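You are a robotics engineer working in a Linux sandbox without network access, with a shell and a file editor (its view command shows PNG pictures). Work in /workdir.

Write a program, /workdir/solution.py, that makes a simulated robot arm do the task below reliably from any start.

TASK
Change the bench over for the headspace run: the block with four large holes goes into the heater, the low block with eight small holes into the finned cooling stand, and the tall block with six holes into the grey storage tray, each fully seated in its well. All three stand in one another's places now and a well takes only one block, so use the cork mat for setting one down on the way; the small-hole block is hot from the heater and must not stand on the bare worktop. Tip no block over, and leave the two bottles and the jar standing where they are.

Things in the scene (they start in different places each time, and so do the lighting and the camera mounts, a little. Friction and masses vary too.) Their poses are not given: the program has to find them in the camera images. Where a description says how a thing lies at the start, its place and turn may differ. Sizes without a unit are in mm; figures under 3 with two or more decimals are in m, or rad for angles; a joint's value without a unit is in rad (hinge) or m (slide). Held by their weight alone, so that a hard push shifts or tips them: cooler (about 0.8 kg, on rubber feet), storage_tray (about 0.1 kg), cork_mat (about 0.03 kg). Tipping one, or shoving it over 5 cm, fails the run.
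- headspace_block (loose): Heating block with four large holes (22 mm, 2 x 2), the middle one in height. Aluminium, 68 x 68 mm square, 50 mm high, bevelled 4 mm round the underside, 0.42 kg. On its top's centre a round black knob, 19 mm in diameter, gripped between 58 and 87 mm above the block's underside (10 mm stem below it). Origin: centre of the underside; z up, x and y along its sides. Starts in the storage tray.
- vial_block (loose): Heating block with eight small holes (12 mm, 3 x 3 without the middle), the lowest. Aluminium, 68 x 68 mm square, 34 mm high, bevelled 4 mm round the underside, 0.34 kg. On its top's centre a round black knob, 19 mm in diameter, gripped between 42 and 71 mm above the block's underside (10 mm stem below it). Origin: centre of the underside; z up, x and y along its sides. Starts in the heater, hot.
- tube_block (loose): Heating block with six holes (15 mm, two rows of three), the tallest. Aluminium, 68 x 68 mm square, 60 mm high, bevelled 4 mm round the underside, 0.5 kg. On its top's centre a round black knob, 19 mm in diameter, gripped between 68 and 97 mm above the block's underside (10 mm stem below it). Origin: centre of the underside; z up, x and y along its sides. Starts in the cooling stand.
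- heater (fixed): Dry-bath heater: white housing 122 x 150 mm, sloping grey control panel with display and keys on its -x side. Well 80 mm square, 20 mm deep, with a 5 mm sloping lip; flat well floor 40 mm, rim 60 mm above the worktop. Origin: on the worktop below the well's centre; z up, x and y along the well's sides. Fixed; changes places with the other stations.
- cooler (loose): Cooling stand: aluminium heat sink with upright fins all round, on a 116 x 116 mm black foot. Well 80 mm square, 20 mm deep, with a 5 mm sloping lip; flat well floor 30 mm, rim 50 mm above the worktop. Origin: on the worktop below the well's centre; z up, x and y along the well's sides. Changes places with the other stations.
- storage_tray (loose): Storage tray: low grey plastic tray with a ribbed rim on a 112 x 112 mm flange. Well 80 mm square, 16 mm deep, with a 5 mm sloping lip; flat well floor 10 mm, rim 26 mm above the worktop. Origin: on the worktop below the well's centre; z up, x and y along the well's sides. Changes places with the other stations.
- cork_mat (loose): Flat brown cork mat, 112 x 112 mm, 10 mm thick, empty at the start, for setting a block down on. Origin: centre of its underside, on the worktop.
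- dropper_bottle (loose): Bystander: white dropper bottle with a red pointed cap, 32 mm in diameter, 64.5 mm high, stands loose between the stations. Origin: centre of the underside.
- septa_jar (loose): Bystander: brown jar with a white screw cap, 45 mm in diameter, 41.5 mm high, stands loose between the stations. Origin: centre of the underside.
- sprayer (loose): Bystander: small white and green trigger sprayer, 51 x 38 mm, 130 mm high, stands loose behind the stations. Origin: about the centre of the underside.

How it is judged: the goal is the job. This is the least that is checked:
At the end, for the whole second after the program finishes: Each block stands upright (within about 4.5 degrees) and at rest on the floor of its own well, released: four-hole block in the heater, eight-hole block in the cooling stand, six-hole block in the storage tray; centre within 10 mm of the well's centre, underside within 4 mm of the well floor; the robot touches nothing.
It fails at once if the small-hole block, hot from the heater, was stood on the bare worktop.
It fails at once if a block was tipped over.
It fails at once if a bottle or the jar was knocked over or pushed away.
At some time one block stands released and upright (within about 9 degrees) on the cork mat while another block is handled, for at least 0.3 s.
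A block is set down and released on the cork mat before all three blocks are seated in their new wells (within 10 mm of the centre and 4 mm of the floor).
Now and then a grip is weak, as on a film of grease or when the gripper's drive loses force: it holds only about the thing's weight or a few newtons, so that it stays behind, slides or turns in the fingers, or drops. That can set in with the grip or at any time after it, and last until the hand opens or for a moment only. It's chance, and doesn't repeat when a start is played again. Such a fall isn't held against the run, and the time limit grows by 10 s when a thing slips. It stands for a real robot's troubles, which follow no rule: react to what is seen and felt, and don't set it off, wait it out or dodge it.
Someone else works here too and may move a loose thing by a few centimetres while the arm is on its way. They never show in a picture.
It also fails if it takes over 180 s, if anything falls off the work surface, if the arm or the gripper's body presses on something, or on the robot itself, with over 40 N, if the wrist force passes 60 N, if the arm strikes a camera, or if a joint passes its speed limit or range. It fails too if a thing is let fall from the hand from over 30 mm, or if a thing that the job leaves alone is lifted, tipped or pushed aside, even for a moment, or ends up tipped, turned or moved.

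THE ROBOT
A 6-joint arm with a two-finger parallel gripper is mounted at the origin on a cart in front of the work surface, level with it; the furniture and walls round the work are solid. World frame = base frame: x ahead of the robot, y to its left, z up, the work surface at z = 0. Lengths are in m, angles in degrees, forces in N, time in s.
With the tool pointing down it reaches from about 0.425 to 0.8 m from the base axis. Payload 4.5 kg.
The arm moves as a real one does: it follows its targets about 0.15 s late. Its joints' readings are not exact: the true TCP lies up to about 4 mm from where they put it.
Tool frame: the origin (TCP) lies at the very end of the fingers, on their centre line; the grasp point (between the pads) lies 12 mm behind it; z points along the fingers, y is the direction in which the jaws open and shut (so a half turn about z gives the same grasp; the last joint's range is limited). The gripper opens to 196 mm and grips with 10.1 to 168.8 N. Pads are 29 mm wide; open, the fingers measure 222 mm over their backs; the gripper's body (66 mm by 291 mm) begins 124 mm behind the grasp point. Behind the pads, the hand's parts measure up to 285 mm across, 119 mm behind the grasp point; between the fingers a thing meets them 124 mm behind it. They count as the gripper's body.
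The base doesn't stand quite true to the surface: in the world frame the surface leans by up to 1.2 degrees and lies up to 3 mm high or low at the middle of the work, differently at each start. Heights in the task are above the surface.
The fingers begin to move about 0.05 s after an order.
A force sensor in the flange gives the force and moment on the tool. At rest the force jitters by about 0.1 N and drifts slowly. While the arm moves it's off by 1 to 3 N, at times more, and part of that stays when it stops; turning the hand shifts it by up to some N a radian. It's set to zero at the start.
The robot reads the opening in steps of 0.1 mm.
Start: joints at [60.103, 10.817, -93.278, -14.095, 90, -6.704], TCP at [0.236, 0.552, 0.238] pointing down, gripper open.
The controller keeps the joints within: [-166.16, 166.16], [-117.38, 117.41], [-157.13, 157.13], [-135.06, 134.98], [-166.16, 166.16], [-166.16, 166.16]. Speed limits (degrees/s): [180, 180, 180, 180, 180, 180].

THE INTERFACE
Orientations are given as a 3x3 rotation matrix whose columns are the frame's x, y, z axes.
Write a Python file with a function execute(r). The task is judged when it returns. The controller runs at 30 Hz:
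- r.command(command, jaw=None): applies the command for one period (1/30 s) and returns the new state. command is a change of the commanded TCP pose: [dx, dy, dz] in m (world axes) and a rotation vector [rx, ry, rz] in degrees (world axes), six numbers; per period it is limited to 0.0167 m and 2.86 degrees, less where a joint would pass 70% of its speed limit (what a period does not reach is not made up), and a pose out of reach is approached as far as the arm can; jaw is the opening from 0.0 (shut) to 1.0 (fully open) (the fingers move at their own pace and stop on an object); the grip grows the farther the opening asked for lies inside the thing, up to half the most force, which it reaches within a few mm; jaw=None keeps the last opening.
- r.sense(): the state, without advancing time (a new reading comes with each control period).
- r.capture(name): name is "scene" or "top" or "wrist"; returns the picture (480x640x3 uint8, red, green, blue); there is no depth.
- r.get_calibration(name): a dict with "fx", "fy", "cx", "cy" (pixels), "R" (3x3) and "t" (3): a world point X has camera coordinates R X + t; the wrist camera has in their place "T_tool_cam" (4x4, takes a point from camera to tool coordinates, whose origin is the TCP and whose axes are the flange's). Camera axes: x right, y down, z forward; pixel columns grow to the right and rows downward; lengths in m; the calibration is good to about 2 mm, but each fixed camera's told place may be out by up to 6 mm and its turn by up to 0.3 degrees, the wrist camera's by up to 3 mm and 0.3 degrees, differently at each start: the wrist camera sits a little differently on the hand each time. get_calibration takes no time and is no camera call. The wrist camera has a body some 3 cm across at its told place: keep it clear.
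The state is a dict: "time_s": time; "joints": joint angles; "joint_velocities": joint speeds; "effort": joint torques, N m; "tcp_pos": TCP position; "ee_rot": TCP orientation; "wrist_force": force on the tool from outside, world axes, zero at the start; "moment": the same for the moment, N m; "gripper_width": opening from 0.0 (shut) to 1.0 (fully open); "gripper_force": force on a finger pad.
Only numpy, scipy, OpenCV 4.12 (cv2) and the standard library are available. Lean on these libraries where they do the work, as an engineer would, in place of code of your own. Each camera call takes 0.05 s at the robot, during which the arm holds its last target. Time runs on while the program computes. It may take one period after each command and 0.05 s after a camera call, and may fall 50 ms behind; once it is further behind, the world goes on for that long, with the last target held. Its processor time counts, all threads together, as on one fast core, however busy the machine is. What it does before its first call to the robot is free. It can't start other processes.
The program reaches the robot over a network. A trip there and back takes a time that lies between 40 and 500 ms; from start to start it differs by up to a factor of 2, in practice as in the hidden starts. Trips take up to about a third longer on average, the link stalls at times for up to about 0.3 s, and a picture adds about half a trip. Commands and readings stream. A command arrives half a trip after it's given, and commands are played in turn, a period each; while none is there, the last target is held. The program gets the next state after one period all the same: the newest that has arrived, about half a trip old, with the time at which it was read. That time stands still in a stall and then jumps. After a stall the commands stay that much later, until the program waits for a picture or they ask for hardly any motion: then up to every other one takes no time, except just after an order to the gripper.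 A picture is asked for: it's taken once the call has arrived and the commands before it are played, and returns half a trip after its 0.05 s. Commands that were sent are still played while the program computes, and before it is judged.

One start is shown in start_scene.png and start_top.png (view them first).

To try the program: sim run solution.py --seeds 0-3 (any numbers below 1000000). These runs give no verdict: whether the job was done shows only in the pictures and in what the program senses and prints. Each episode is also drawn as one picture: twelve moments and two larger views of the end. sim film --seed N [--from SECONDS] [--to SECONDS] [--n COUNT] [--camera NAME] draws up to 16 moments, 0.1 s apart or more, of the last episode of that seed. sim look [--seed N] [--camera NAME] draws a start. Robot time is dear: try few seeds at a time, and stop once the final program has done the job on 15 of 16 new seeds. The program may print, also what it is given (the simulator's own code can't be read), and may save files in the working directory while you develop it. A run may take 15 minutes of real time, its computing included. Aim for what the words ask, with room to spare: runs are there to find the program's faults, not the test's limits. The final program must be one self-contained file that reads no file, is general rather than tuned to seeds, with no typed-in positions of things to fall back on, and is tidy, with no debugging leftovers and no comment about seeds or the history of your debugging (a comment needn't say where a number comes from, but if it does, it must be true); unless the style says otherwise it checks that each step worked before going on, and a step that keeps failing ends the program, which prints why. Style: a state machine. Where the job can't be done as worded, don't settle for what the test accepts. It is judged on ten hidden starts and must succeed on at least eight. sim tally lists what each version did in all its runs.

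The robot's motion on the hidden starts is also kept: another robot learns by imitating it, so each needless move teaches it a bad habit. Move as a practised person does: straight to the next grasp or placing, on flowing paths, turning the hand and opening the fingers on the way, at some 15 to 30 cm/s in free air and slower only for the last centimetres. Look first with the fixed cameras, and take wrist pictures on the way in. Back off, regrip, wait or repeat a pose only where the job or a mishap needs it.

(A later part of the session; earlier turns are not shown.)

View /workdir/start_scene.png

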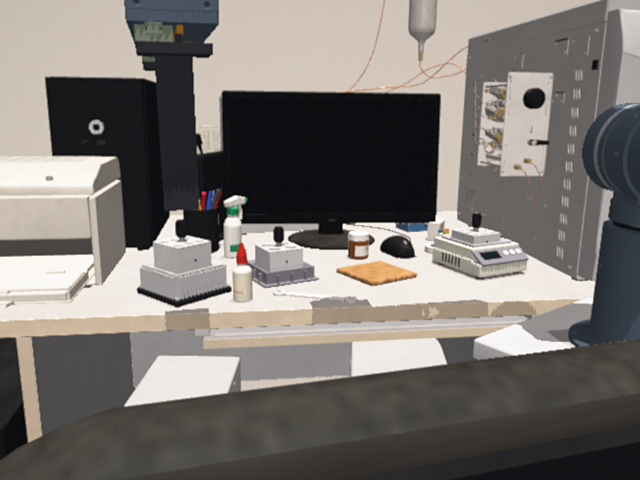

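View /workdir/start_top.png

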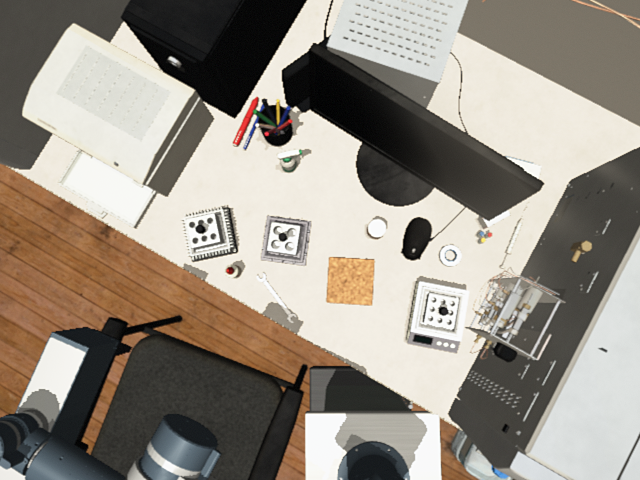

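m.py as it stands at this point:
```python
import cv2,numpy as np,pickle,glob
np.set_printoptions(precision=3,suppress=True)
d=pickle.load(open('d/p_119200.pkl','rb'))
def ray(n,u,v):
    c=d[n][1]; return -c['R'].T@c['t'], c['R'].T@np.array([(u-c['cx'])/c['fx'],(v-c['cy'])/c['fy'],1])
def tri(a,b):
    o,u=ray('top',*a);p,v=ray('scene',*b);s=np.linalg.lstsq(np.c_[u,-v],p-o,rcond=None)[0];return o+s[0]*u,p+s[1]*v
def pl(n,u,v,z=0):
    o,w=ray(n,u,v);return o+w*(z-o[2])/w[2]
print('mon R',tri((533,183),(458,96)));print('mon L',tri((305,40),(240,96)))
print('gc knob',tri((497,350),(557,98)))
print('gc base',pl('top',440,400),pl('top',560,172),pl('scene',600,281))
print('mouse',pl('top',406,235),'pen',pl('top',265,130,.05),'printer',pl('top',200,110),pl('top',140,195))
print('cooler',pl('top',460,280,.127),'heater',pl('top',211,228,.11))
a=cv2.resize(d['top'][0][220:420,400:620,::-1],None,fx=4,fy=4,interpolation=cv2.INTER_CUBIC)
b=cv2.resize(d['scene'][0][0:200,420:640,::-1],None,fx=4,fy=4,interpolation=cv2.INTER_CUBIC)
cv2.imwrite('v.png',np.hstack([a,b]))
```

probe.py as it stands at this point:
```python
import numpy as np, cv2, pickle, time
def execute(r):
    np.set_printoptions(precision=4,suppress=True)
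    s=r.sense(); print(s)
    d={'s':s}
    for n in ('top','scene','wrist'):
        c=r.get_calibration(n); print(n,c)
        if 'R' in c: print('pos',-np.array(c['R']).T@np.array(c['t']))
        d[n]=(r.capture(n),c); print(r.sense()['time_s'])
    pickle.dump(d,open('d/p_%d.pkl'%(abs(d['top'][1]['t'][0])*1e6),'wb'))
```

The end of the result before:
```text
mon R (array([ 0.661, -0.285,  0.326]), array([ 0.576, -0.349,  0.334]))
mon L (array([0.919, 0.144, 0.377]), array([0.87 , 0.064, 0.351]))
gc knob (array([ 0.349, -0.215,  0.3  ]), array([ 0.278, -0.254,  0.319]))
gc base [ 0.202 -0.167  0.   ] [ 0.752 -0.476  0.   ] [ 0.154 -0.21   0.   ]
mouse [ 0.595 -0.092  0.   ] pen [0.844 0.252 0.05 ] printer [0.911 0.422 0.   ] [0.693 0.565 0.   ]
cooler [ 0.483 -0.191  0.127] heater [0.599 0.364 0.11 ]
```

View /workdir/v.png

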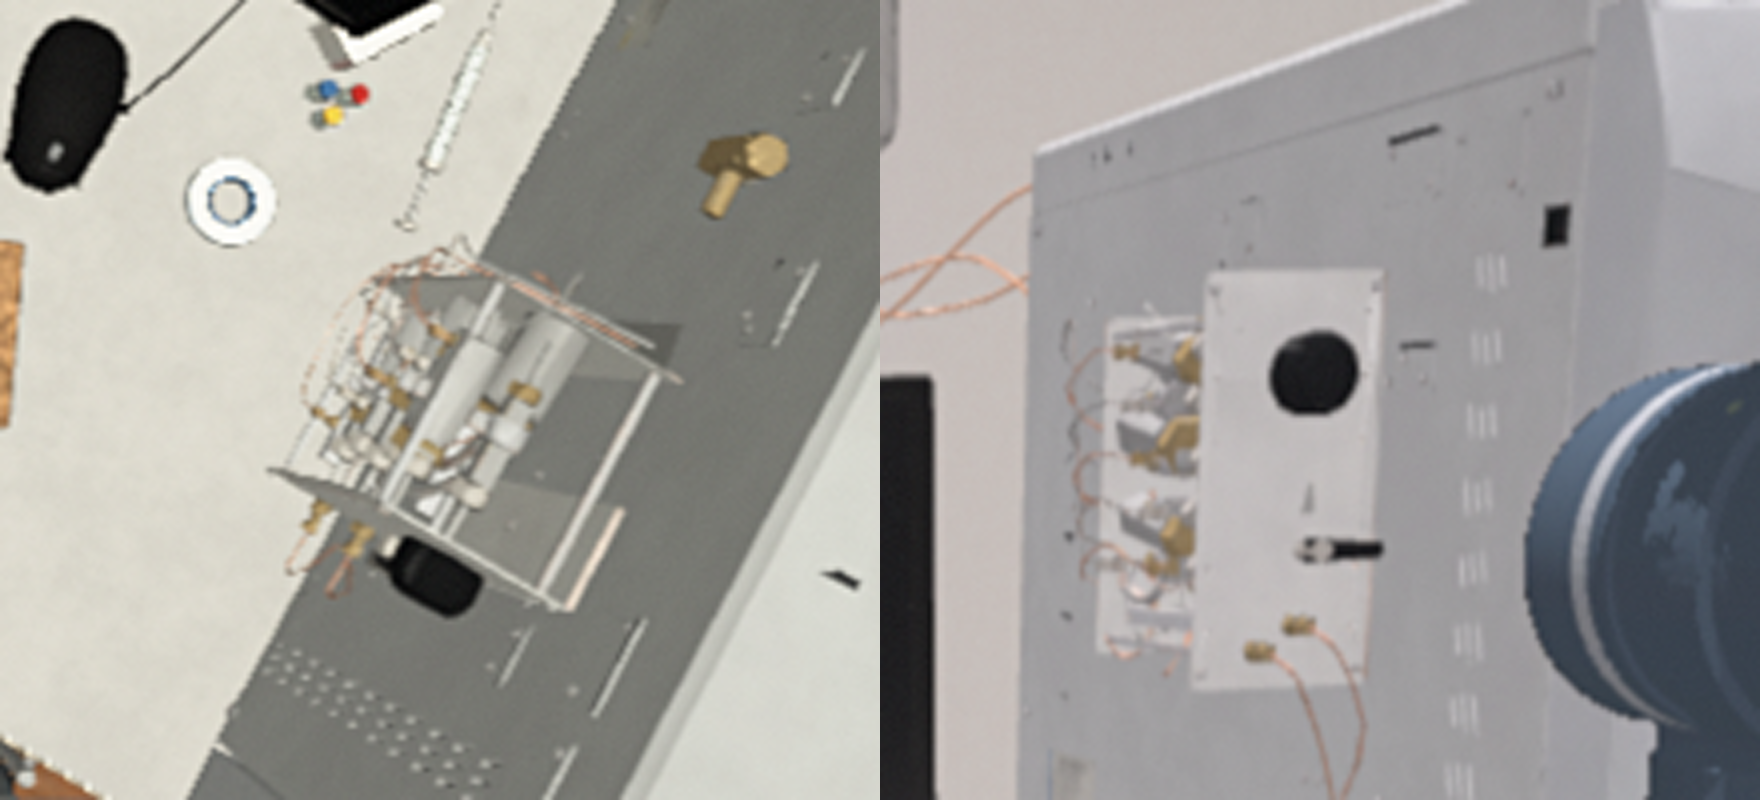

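```bash
cd /workdir; cat >> m.py <<'E'
print('---')
T=lambda u,v:(400+u/4,220+v/4); S=lambda u,v:(420+(u-880)/4,v/4)
print('front plate top outer',tri(T(385,505),S(1210,272)))
print('front plate top inner',tri(T(565,608),S(1383,270)))
print('front plate bottom outer',tri(T(268,468),S(1193,688)))
print('rear plate top outer',tri(T(495,275),S(1107,320)))
print('rear plate bottom outer',tri(T(375,282),S(1098,650)))
d=pickle.load(open('d/p_114313.pkl','rb'))
print('mon R',tri((533,183),(458,96)));print('mon L',tri((305,40),(240,96)))
print('gc knob',tri((497,350),(557,98)))
print('gc base',pl('top',440,400),pl('top',560,172),pl('scene',600,281))
print('mouse',pl('top',406,235),'pen',pl('top',265,130,.05),'printer',pl('top',200,110),pl('top',140,195))
print('cooler',pl('top',460,280,.127),'heater',pl('top',211,228,.11))
E
python3 m.py | sed -n '/---/,$p'; for i in $(seq 8 31); do sim look --seed $i --camera top >/dev/null; done
python3 -c "
import cv2,numpy as np
ims=[cv2.imread(f'pics/look_{i}.png')[110:400,150:540] for i in range(7,31)]
cv2.imwrite('v.png',np.vstack([np.hstack(ims[i:i+4]) for i in range(0,24,4)]))"
```

View /workdir/v.png

```text
---
front plate top outer (array([ 0.363, -0.191,  0.376]), array([ 0.357, -0.195,  0.378]))
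front plate top inner (array([ 0.32 , -0.267,  0.375]), array([ 0.313, -0.271,  0.377]))
front plate bottom outer (array([ 0.363, -0.189,  0.182]), array([ 0.358, -0.193,  0.183]))
rear plate top outer (array([ 0.463, -0.248,  0.361]), array([ 0.455, -0.253,  0.363]))
rear plate bottom outer (array([ 0.46 , -0.245,  0.192]), array([ 0.454, -0.249,  0.193]))
mon R (array([ 0.628, -0.29 ,  0.34 ]), array([ 0.626, -0.292,  0.34 ]))
mon L (array([0.907, 0.125, 0.337]), array([0.908, 0.126, 0.337]))
gc knob (array([ 0.325, -0.213,  0.334]), array([ 0.328, -0.211,  0.333]))
gc base [ 0.159 -0.178  0.   ] [ 0.704 -0.493  0.   ] [ 0.221 -0.238  0.   ]
mouse [ 0.556 -0.109  0.   ] pen [0.809 0.228 0.05 ] printer [0.875 0.392 0.   ] [0.666 0.539 0.   ]
cooler [ 0.447 -0.204  0.127] heater [0.573 0.346 0.11 ]
```

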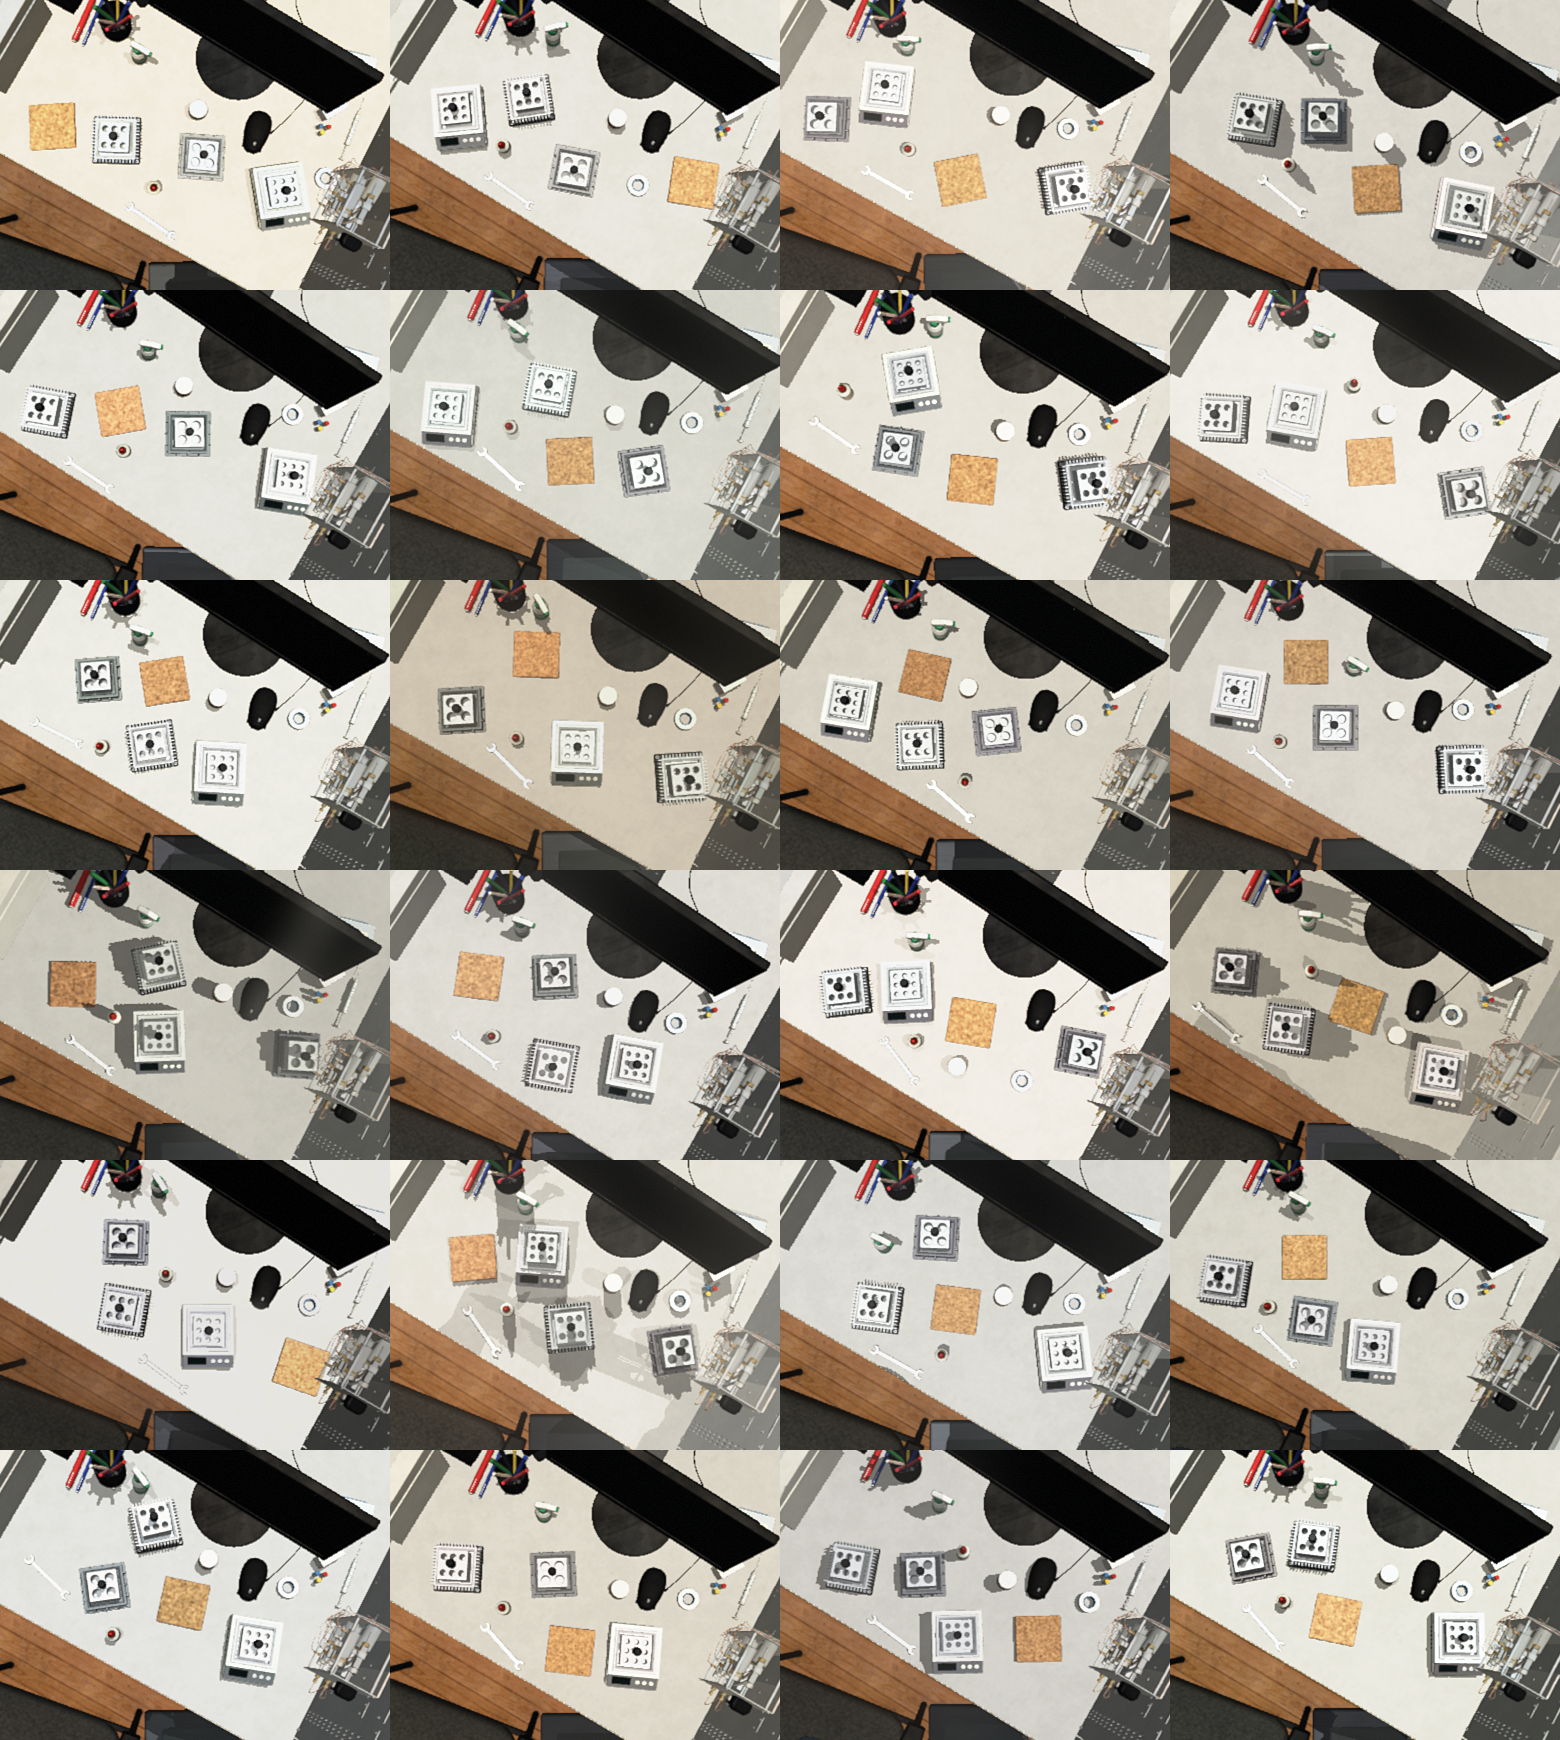

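```bash
cd /workdir; cat > probe.py <<'E'
import numpy as np, pickle
def execute(r):
    d={n:(r.capture(n),r.get_calibration(n)) for n in ('top','scene')}
    f='d/p_%d.pkl'%(abs(d['top'][1]['t'][0])*1e6); print(f)
    pickle.dump(d,open(f,'wb'))
E
mv d/p_119200.pkl d/s0.pkl; mv d/p_114313.pkl d/s1.pkl
sim run probe.py --seeds 2-31 | awk '/^seed/{s=$2+0} /d\/p_/{print "mv",$1,"d/s" s ".pkl"}' | sh
cat > k.py <<'E'
import cv2,numpy as np,pickle
np.set_printoptions(precision=3,suppress=True,linewidth=200)
def pl(c,u,v,z):
    o=-c['R'].T@c['t'];w=c['R'].T@np.array([(u-c['cx'])/c['fx'],(v-c['cy'])/c['fy'],1]);return o+w*(z-o[2])/w[2]
U=np.array([[.866,-.5],[.5,.866]])
acc={0:[],.18:[],.34:[]}
for s in range(32):
    im,c=pickle.load(open(f'd/s{s}.pkl','rb'))['top']
    g=im.max(2); cl=cv2.medianBlur(g,25)
    m=((g<.45*cl)).astype(np.uint8); m=cv2.morphologyEx(m,cv2.MORPH_OPEN,cv2.getStructuringElement(cv2.MORPH_ELLIPSE,(5,5)))
    n,l,st,ce=cv2.connectedComponentsWithStats(m)
    o=[]
    for i in range(1,n):
        p=pl(c,*ce[i],.1)
        if 35<st[i,4]<130 and .4<np.hypot(*p[:2])<.82 and p[0]>.3 and -.3<p[1]<.5: o.append(np.r_[p[:2],U@p[:2]])
    print(s,*o)
    for z in acc:
        u,v=np.meshgrid(np.arange(.85,.05,-.00125),np.arange(.85,-.2,-.00125),indexing='ij')
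        P=np.stack([.866*u+.5*v,-.5*u+.866*v,0*u+z],-1)@c['R'].T+c['t']
        acc[z].append(cv2.remap(im,(P[...,0]/P[...,2]*c['fx']+c['cx']).astype('f4'),(P[...,1]/P[...,2]*c['fx']+c['cy']).astype('f4'),1))
cv2.imwrite('v.png',np.hstack([np.mean(acc[z],0) for z in (0,.34)])[...,::-1])
E
python3 k.py
```

View /workdir/v.png

```text
0 [0.657 0.208 0.465 0.508] [0.591 0.416 0.304 0.656] [ 0.521 -0.084  0.494  0.188] [0.414 0.136 0.29  0.325]
1 [0.61  0.149 0.454 0.435] [0.574 0.35  0.322 0.59 ] [ 0.517 -0.076  0.486  0.193] [0.497 0.353 0.254 0.554] [ 0.448 -0.21   0.493  0.042]
2 [0.705 0.139 0.541 0.473] [0.63  0.176 0.458 0.467] [ 0.521 -0.088  0.495  0.184] [0.515 0.091 0.4   0.336] [ 0.432 -0.218  0.483  0.027]
3 [0.658 0.229 0.455 0.527] [0.581 0.247 0.379 0.504] [0.536 0.054 0.437 0.314] [ 0.518 -0.086  0.491  0.184] [ 0.446 -0.189  0.481  0.059]
4 [0.755 0.156 0.576 0.513] [0.581 0.38  0.313 0.619] [ 0.515 -0.083  0.487  0.186] [0.499 0.013 0.426 0.261] [ 0.403 -0.135  0.416  0.084]
5 [0.726 0.176 0.54  0.515] [0.64  0.122 0.493 0.426] [ 0.518 -0.083  0.49   0.187] [0.498 0.233 0.315 0.451] [0.464 0.031 0.386 0.258]
6 [0.702 0.118 0.548 0.453] [0.463 0.12  0.341 0.336] [ 0.433 -0.123  0.437  0.11 ]
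7 [0.779 0.139 0.606 0.51 ] [0.664 0.191 0.48  0.498] [0.545 0.335 0.304 0.563] [ 0.521 -0.085  0.494  0.187] [ 0.43  -0.113  0.429  0.117]
8 [0.556 0.229 0.367 0.476] [ 0.517 -0.087  0.491  0.183] [0.508 0.023 0.428 0.274] [ 0.421 -0.161  0.445  0.071]
9 [0.652 0.201 0.464 0.5  ] [0.616 0.371 0.347 0.629] [ 0.6   -0.122  0.581  0.195] [0.535 0.377 0.275 0.594] [ 0.526 -0.082  0.496  0.192] [0.474 0.089 0.366 0.314]
10 [0.669 0.236 0.461 0.539] [0.599 0.388 0.325 0.636] [0.594 0.267 0.381 0.528] [ 0.517 -0.082  0.489  0.188] [ 0.413 -0.194  0.455  0.038]
11 [0.608 0.315 0.369 0.577] [0.604 0.149 0.448 0.431] [ 0.509 -0.085  0.483  0.181] [ 0.4   -0.179  0.436  0.045]
12 [0.582 0.404 0.302 0.641] [0.534 0.056 0.434 0.315] [ 0.517 -0.08   0.488  0.189] [ 0.44  -0.186  0.474  0.059]
13 [0.635 0.138 0.48  0.437] [0.589 0.378 0.321 0.622] [0.517 0.4   0.248 0.604] [ 0.433 -0.082  0.416  0.145]
14 [0.689 0.205 0.494 0.522] [0.606 0.215 0.417 0.489] [ 0.59  -0.118  0.57   0.193] [ 0.516 -0.078  0.486  0.19 ] [0.513 0.238 0.326 0.462] [ 0.424 -0.209  0.471  0.031]
15 [0.591 0.215 0.404 0.482] [0.574 0.397 0.299 0.631] [0.52  0.259 0.321 0.485]
16 [0.634 0.284 0.407 0.563] [ 0.594 -0.119  0.574  0.194] [ 0.515 -0.091  0.491  0.179] [0.473 0.155 0.332 0.371] [ 0.418 -0.012  0.368  0.199]
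17 [0.552 0.343 0.306 0.573] [ 0.51  -0.08   0.482  0.186] [0.461 0.073 0.362 0.294] [0.393 0.105 0.288 0.288] [ 0.383 -0.173  0.418  0.042]
18 [0.585 0.363 0.325 0.607] [ 0.518 -0.081  0.489  0.189] [0.516 0.388 0.253 0.594] [0.516 0.009 0.442 0.265] [0.484 0.196 0.321 0.412]
19 [0.617 0.35  0.359 0.612] [0.546 0.377 0.284 0.599] [0.531 0.12  0.399 0.37 ] [ 0.521 -0.079  0.49   0.192] [ 0.423 -0.186  0.46   0.05 ]
20 [0.65  0.112 0.507 0.422] [0.476 0.116 0.354 0.339]
21 [0.652 0.113 0.508 0.424] [ 0.526 -0.08   0.496  0.194] [ 0.441 -0.082  0.423  0.149] [0.431 0.112 0.317 0.313]
22 [0.617 0.214 0.427 0.494] [0.607 0.367 0.342 0.621] [ 0.595 -0.124  0.577  0.191] [ 0.519 -0.087  0.493  0.184] [ 0.462 -0.209  0.505  0.05 ]
23 [0.624 0.342 0.37  0.608] [ 0.517 -0.089  0.492  0.182] [0.49  0.208 0.32  0.425] [ 0.396 -0.157  0.422  0.062]
24 [0.765 0.146 0.589 0.509] [0.665 0.231 0.46  0.533] [ 0.509 -0.078  0.48   0.187] [0.503 0.238 0.317 0.457] [0.454 0.035 0.375 0.257]
25 [0.651 0.137 0.495 0.444] [0.575 0.165 0.415 0.43 ] [0.467 0.065 0.372 0.29 ] [ 0.416 -0.187  0.454  0.046]
26 [0.696 0.137 0.534 0.467] [0.528 0.281 0.317 0.507] [ 0.416 -0.161  0.441  0.069]
27 [0.576 0.37  0.314 0.608] [ 0.521 -0.089  0.495  0.183] [0.48  0.151 0.34  0.371] [0.423 0.005 0.364 0.216]
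28 [0.707 0.128 0.548 0.464] [0.55  0.248 0.352 0.49 ] [ 0.517 -0.079  0.487  0.19 ] [ 0.409 -0.101  0.405  0.117]
29 [0.612 0.362 0.349 0.619] [0.595 0.13  0.451 0.41 ] [ 0.519 -0.081  0.49   0.189] [ 0.415 -0.063  0.391  0.153]
30 [0.786 0.194 0.583 0.561] [0.785 0.234 0.563 0.595] [0.576 0.35  0.324 0.591] [0.561 0.178 0.397 0.434] [ 0.511 -0.085  0.485  0.182] [0.416 0.09  0.316 0.286]
31 [0.785 0.144 0.608 0.518] [0.661 0.163 0.491 0.472] [0.62  0.317 0.378 0.584] [ 0.522 -0.082  0.493  0.19 ] [ 0.429 -0.182  0.462  0.057]
[ WARN:0@2.934] global loadsave.cpp:1063 imwrite_ Unsupported depth image for selected encoder is fallbacked to CV_8U.
```

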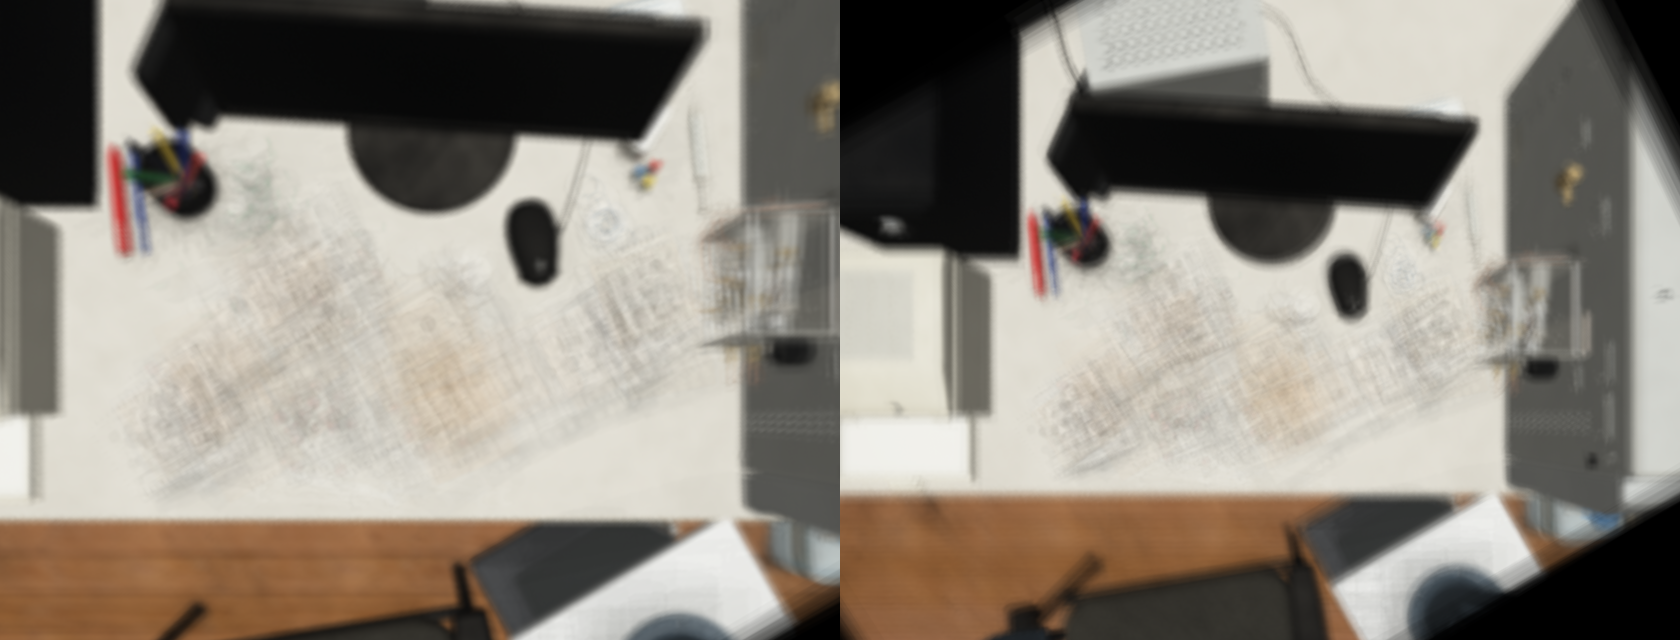

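```bash
cd /workdir; cat > probe2.py <<'E'
import numpy as np, cv2, pickle
from scipy.spatial.transform import Rotation as Ro
def rot(p): return Ro.from_euler('ZYX',[p[3],p[4],180],degrees=True)
def execute(r):
    s=r.sense(); R=s['ee_rot']
    st={'p':np.r_[s['tcp_pos'],np.degrees(np.arctan2(R[1,0],R[0,0])),0]}; log=[]; pics=[]
    def step(p,jaw=None):
        q=st['p']; s=r.command(np.r_[p[:3]-q[:3],(rot(p)*rot(q).inv()).as_rotvec(degrees=True)],jaw); st['p']=np.array(p); log.append((st['p'],s)); return s
    def go(p,v=.25,jaw=None):
        p=np.array(p,float);q=st['p'];n=int(30*max(np.linalg.norm((p-q)[:3])/v,abs(p-q)[3:].max()/50))+1
        w=np.hanning(13);w/=w.sum()
        for a in np.cumsum(np.convolve(np.ones(n)/n,w)): step(q+(p-q)*a,jaw)
    def hold(n,jaw=None):
        for i in range(n): step(st['p'],jaw)
    def pic(tag,n='wrist'):
        im=r.capture(n);s=r.sense();pics.append((tag,n,im,r.get_calibration(n),s,len(log)));return im,s
    c=r.get_calibration('wrist')
    for name,x,y,top in (('tray',.654,.113,.097),('cooler',.431,.112,.127),('heater',.441,-.08,.111)):
        go([x,y,top+.06,60,0],jaw=.35);hold(3);im,s=pic(name+'_full');hold(8)
        T=np.eye(4);T[:3,:3]=s['ee_rot'];T[:3,3]=s['tcp_pos'];T=T@c['T_tool_cam']
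        P=np.linalg.inv(T)@[x,y,top-.01,1];uv=P[:2]/P[2]*c['fx']+[c['cx'],c['cy']]
        m=cv2.morphologyEx((im.max(2)<70).astype('u1'),cv2.MORPH_OPEN,np.ones((11,11),'u1'))
        ce=cv2.connectedComponentsWithStats(m)[3][1:];u=ce[np.argmin(np.linalg.norm(ce-uv,axis=1))]
        d=T[:3,:3]@[(u[0]-c['cx'])/c['fx'],(u[1]-c['cy'])/c['fx'],1];P=T[:3,3]+d*(top-.012-T[2,3])/d[2];print(name,P)
        if np.hypot(P[0]-x,P[1]-y)>.02: return
        x,y=P[:2]
        go([x,y,top+.02,60,15]);hold(3);pic(name+'_lean')
        L=15 if name=='cooler' else 0
        go([x,y,top-.024,60,L],.1);hold(25,.04);pic(name+'_grip')
        if name=='cooler': pic('s','scene');pic('t','top')
        go([x,y,top+.05,60,L],.15);hold(3);pic(name+'_held')
        go([x-.04,y-.07,top+.08,60,L]);hold(3);pic(name+'_empty')
        go([x,y,top+.05,60,L]);go([x,y,top-.018,60,L],.1);hold(10)
        f0=r.sense()['wrist_force'][2]
        for i in range(50):
            s=step(st['p']-[0,0,.0002,0,0])
            if s['wrist_force'][2]-f0>3:break
        hold(15);hold(15,.35);go([x,y,.18,60,0])
    pickle.dump((log,pics),open('d/exp.pkl','wb'))
E
time sim run probe2.py --seeds 21
cat > m.py <<'E'
import cv2,numpy as np,pickle
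log,pics=pickle.load(open('d/exp.pkl','rb'))
w=[cv2.resize(p[2][70:320,190:440,::-1],None,fx=1.6,fy=1.6,interpolation=cv2.INTER_CUBIC) for p in pics if p[1]=='wrist']
o=np.hstack([p[2][...,::-1] for p in pics if p[1]!='wrist'])
cv2.imwrite('v.png',np.vstack([np.hstack(w[i:i+5]) for i in (0,5,10)]+[cv2.resize(o,(2000,750))]))
np.set_printoptions(precision=1,suppress=True,linewidth=200)
print([(p[0],p[5],p[4]['time_s']) for p in pics])
for i,(p,s) in enumerate(log[:420]):
    if i>70 and i%2==0: print(i,s['time_s'],p[:3]*1e3,(s['tcp_pos']-p[:3])*1e3,s['wrist_force'],round(s['gripper_width']*196,1),round(s['gripper_force']))
E
python3 m.py
```

View /workdir/v.png

```text
seed 21: stopped at 39.35 s: the arm or the gripper's body pressed on something with over 40 N (arm forearm on gas_chromatograph_far_c0) (39.35 s)
  peaks (forces smoothed over 0.04 s; joint_speed as a share of its limit): {'wrist_N': 21.95, 'joint_speed': 0.3}
  printed:
    tray [0.65332772 0.1029976  0.085     ]
    cooler [0.42744037 0.10345257 0.115     ]
    heater [ 0.43789658 -0.09216361  0.099     ]
seed 21 drawn, picture: /workdir/pics/film_33_21.png
1 run

real	0m58.307s
user	0m0.026s
sys	0m0.015s
Traceback (most recent call last):
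  File "/workdir/m.py", line 2, in <module>
    log,pics=pickle.load(open('d/exp.pkl','rb'))
                         ~~~~^^^^^^^^^^^^^^^^^^
FileNotFoundError: [Errno 2] No such file or directory: 'd/exp.pkl'
```

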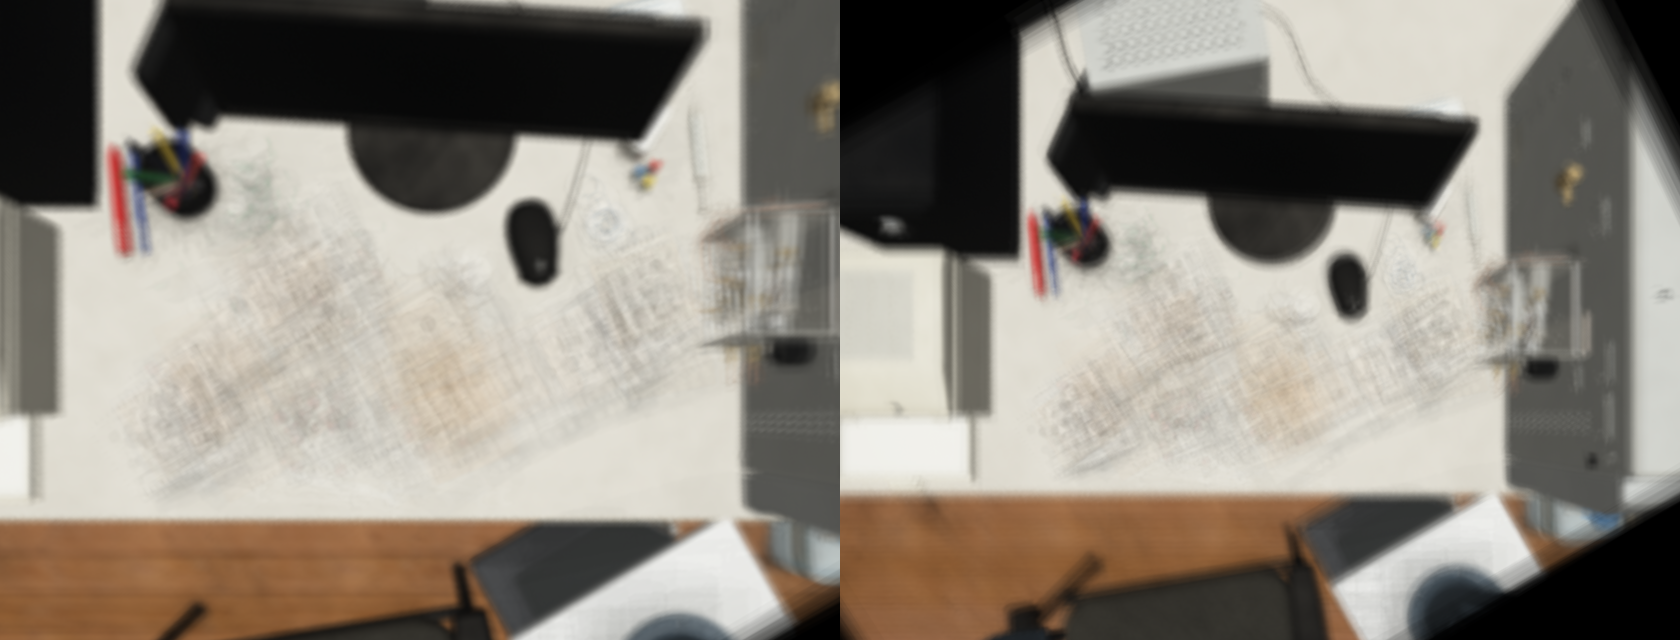

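View /workdir/pics/film_33_21.png

```bash
cd /workdir; sim film --seed 21 --from 36 --to 39.4 --n 4 --camera top;  sim film --seed 21 --from 36 --to 39.4 --n 4 --camera scene; sim film --help; sim look --camera x
```

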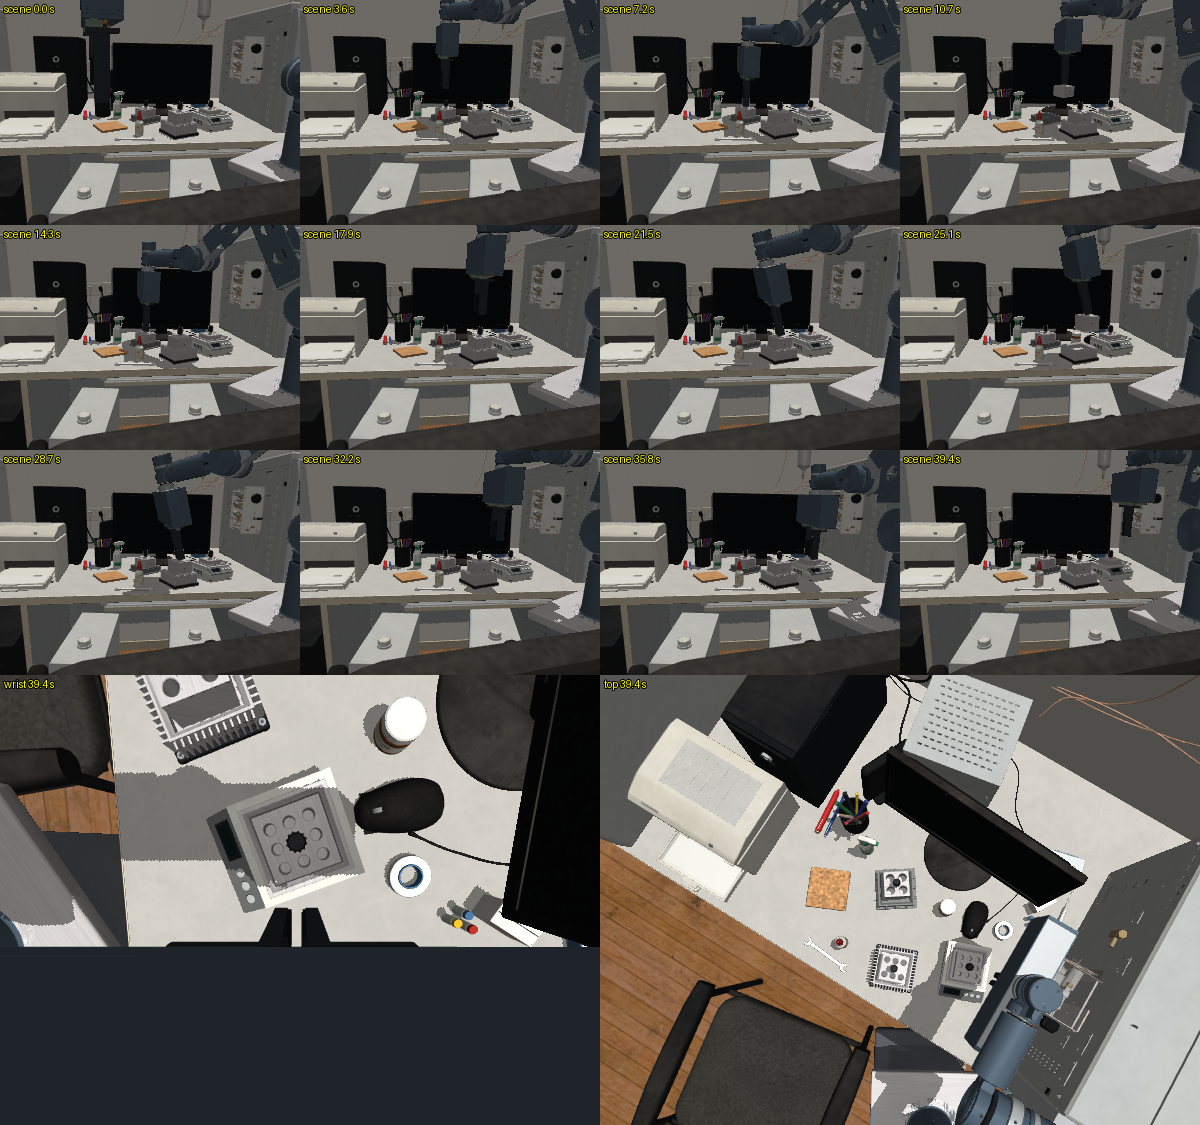

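```text
picture: /workdir/pics/part_0_21.png
picture: /workdir/pics/part_1_21.png
usage: sim film [-h] [--seed SEED] [--from START] [--to STOP] [--n N]
                [--camera CAMERA]

options:
  -h, --help       show this help message and exit
  --seed SEED
  --from START
  --to STOP
  --n N
  --camera CAMERA
refused: cameras: scene, top, wrist
```

View /workdir/pics/part_0_21.png

View /workdir/pics/part_1_21.png

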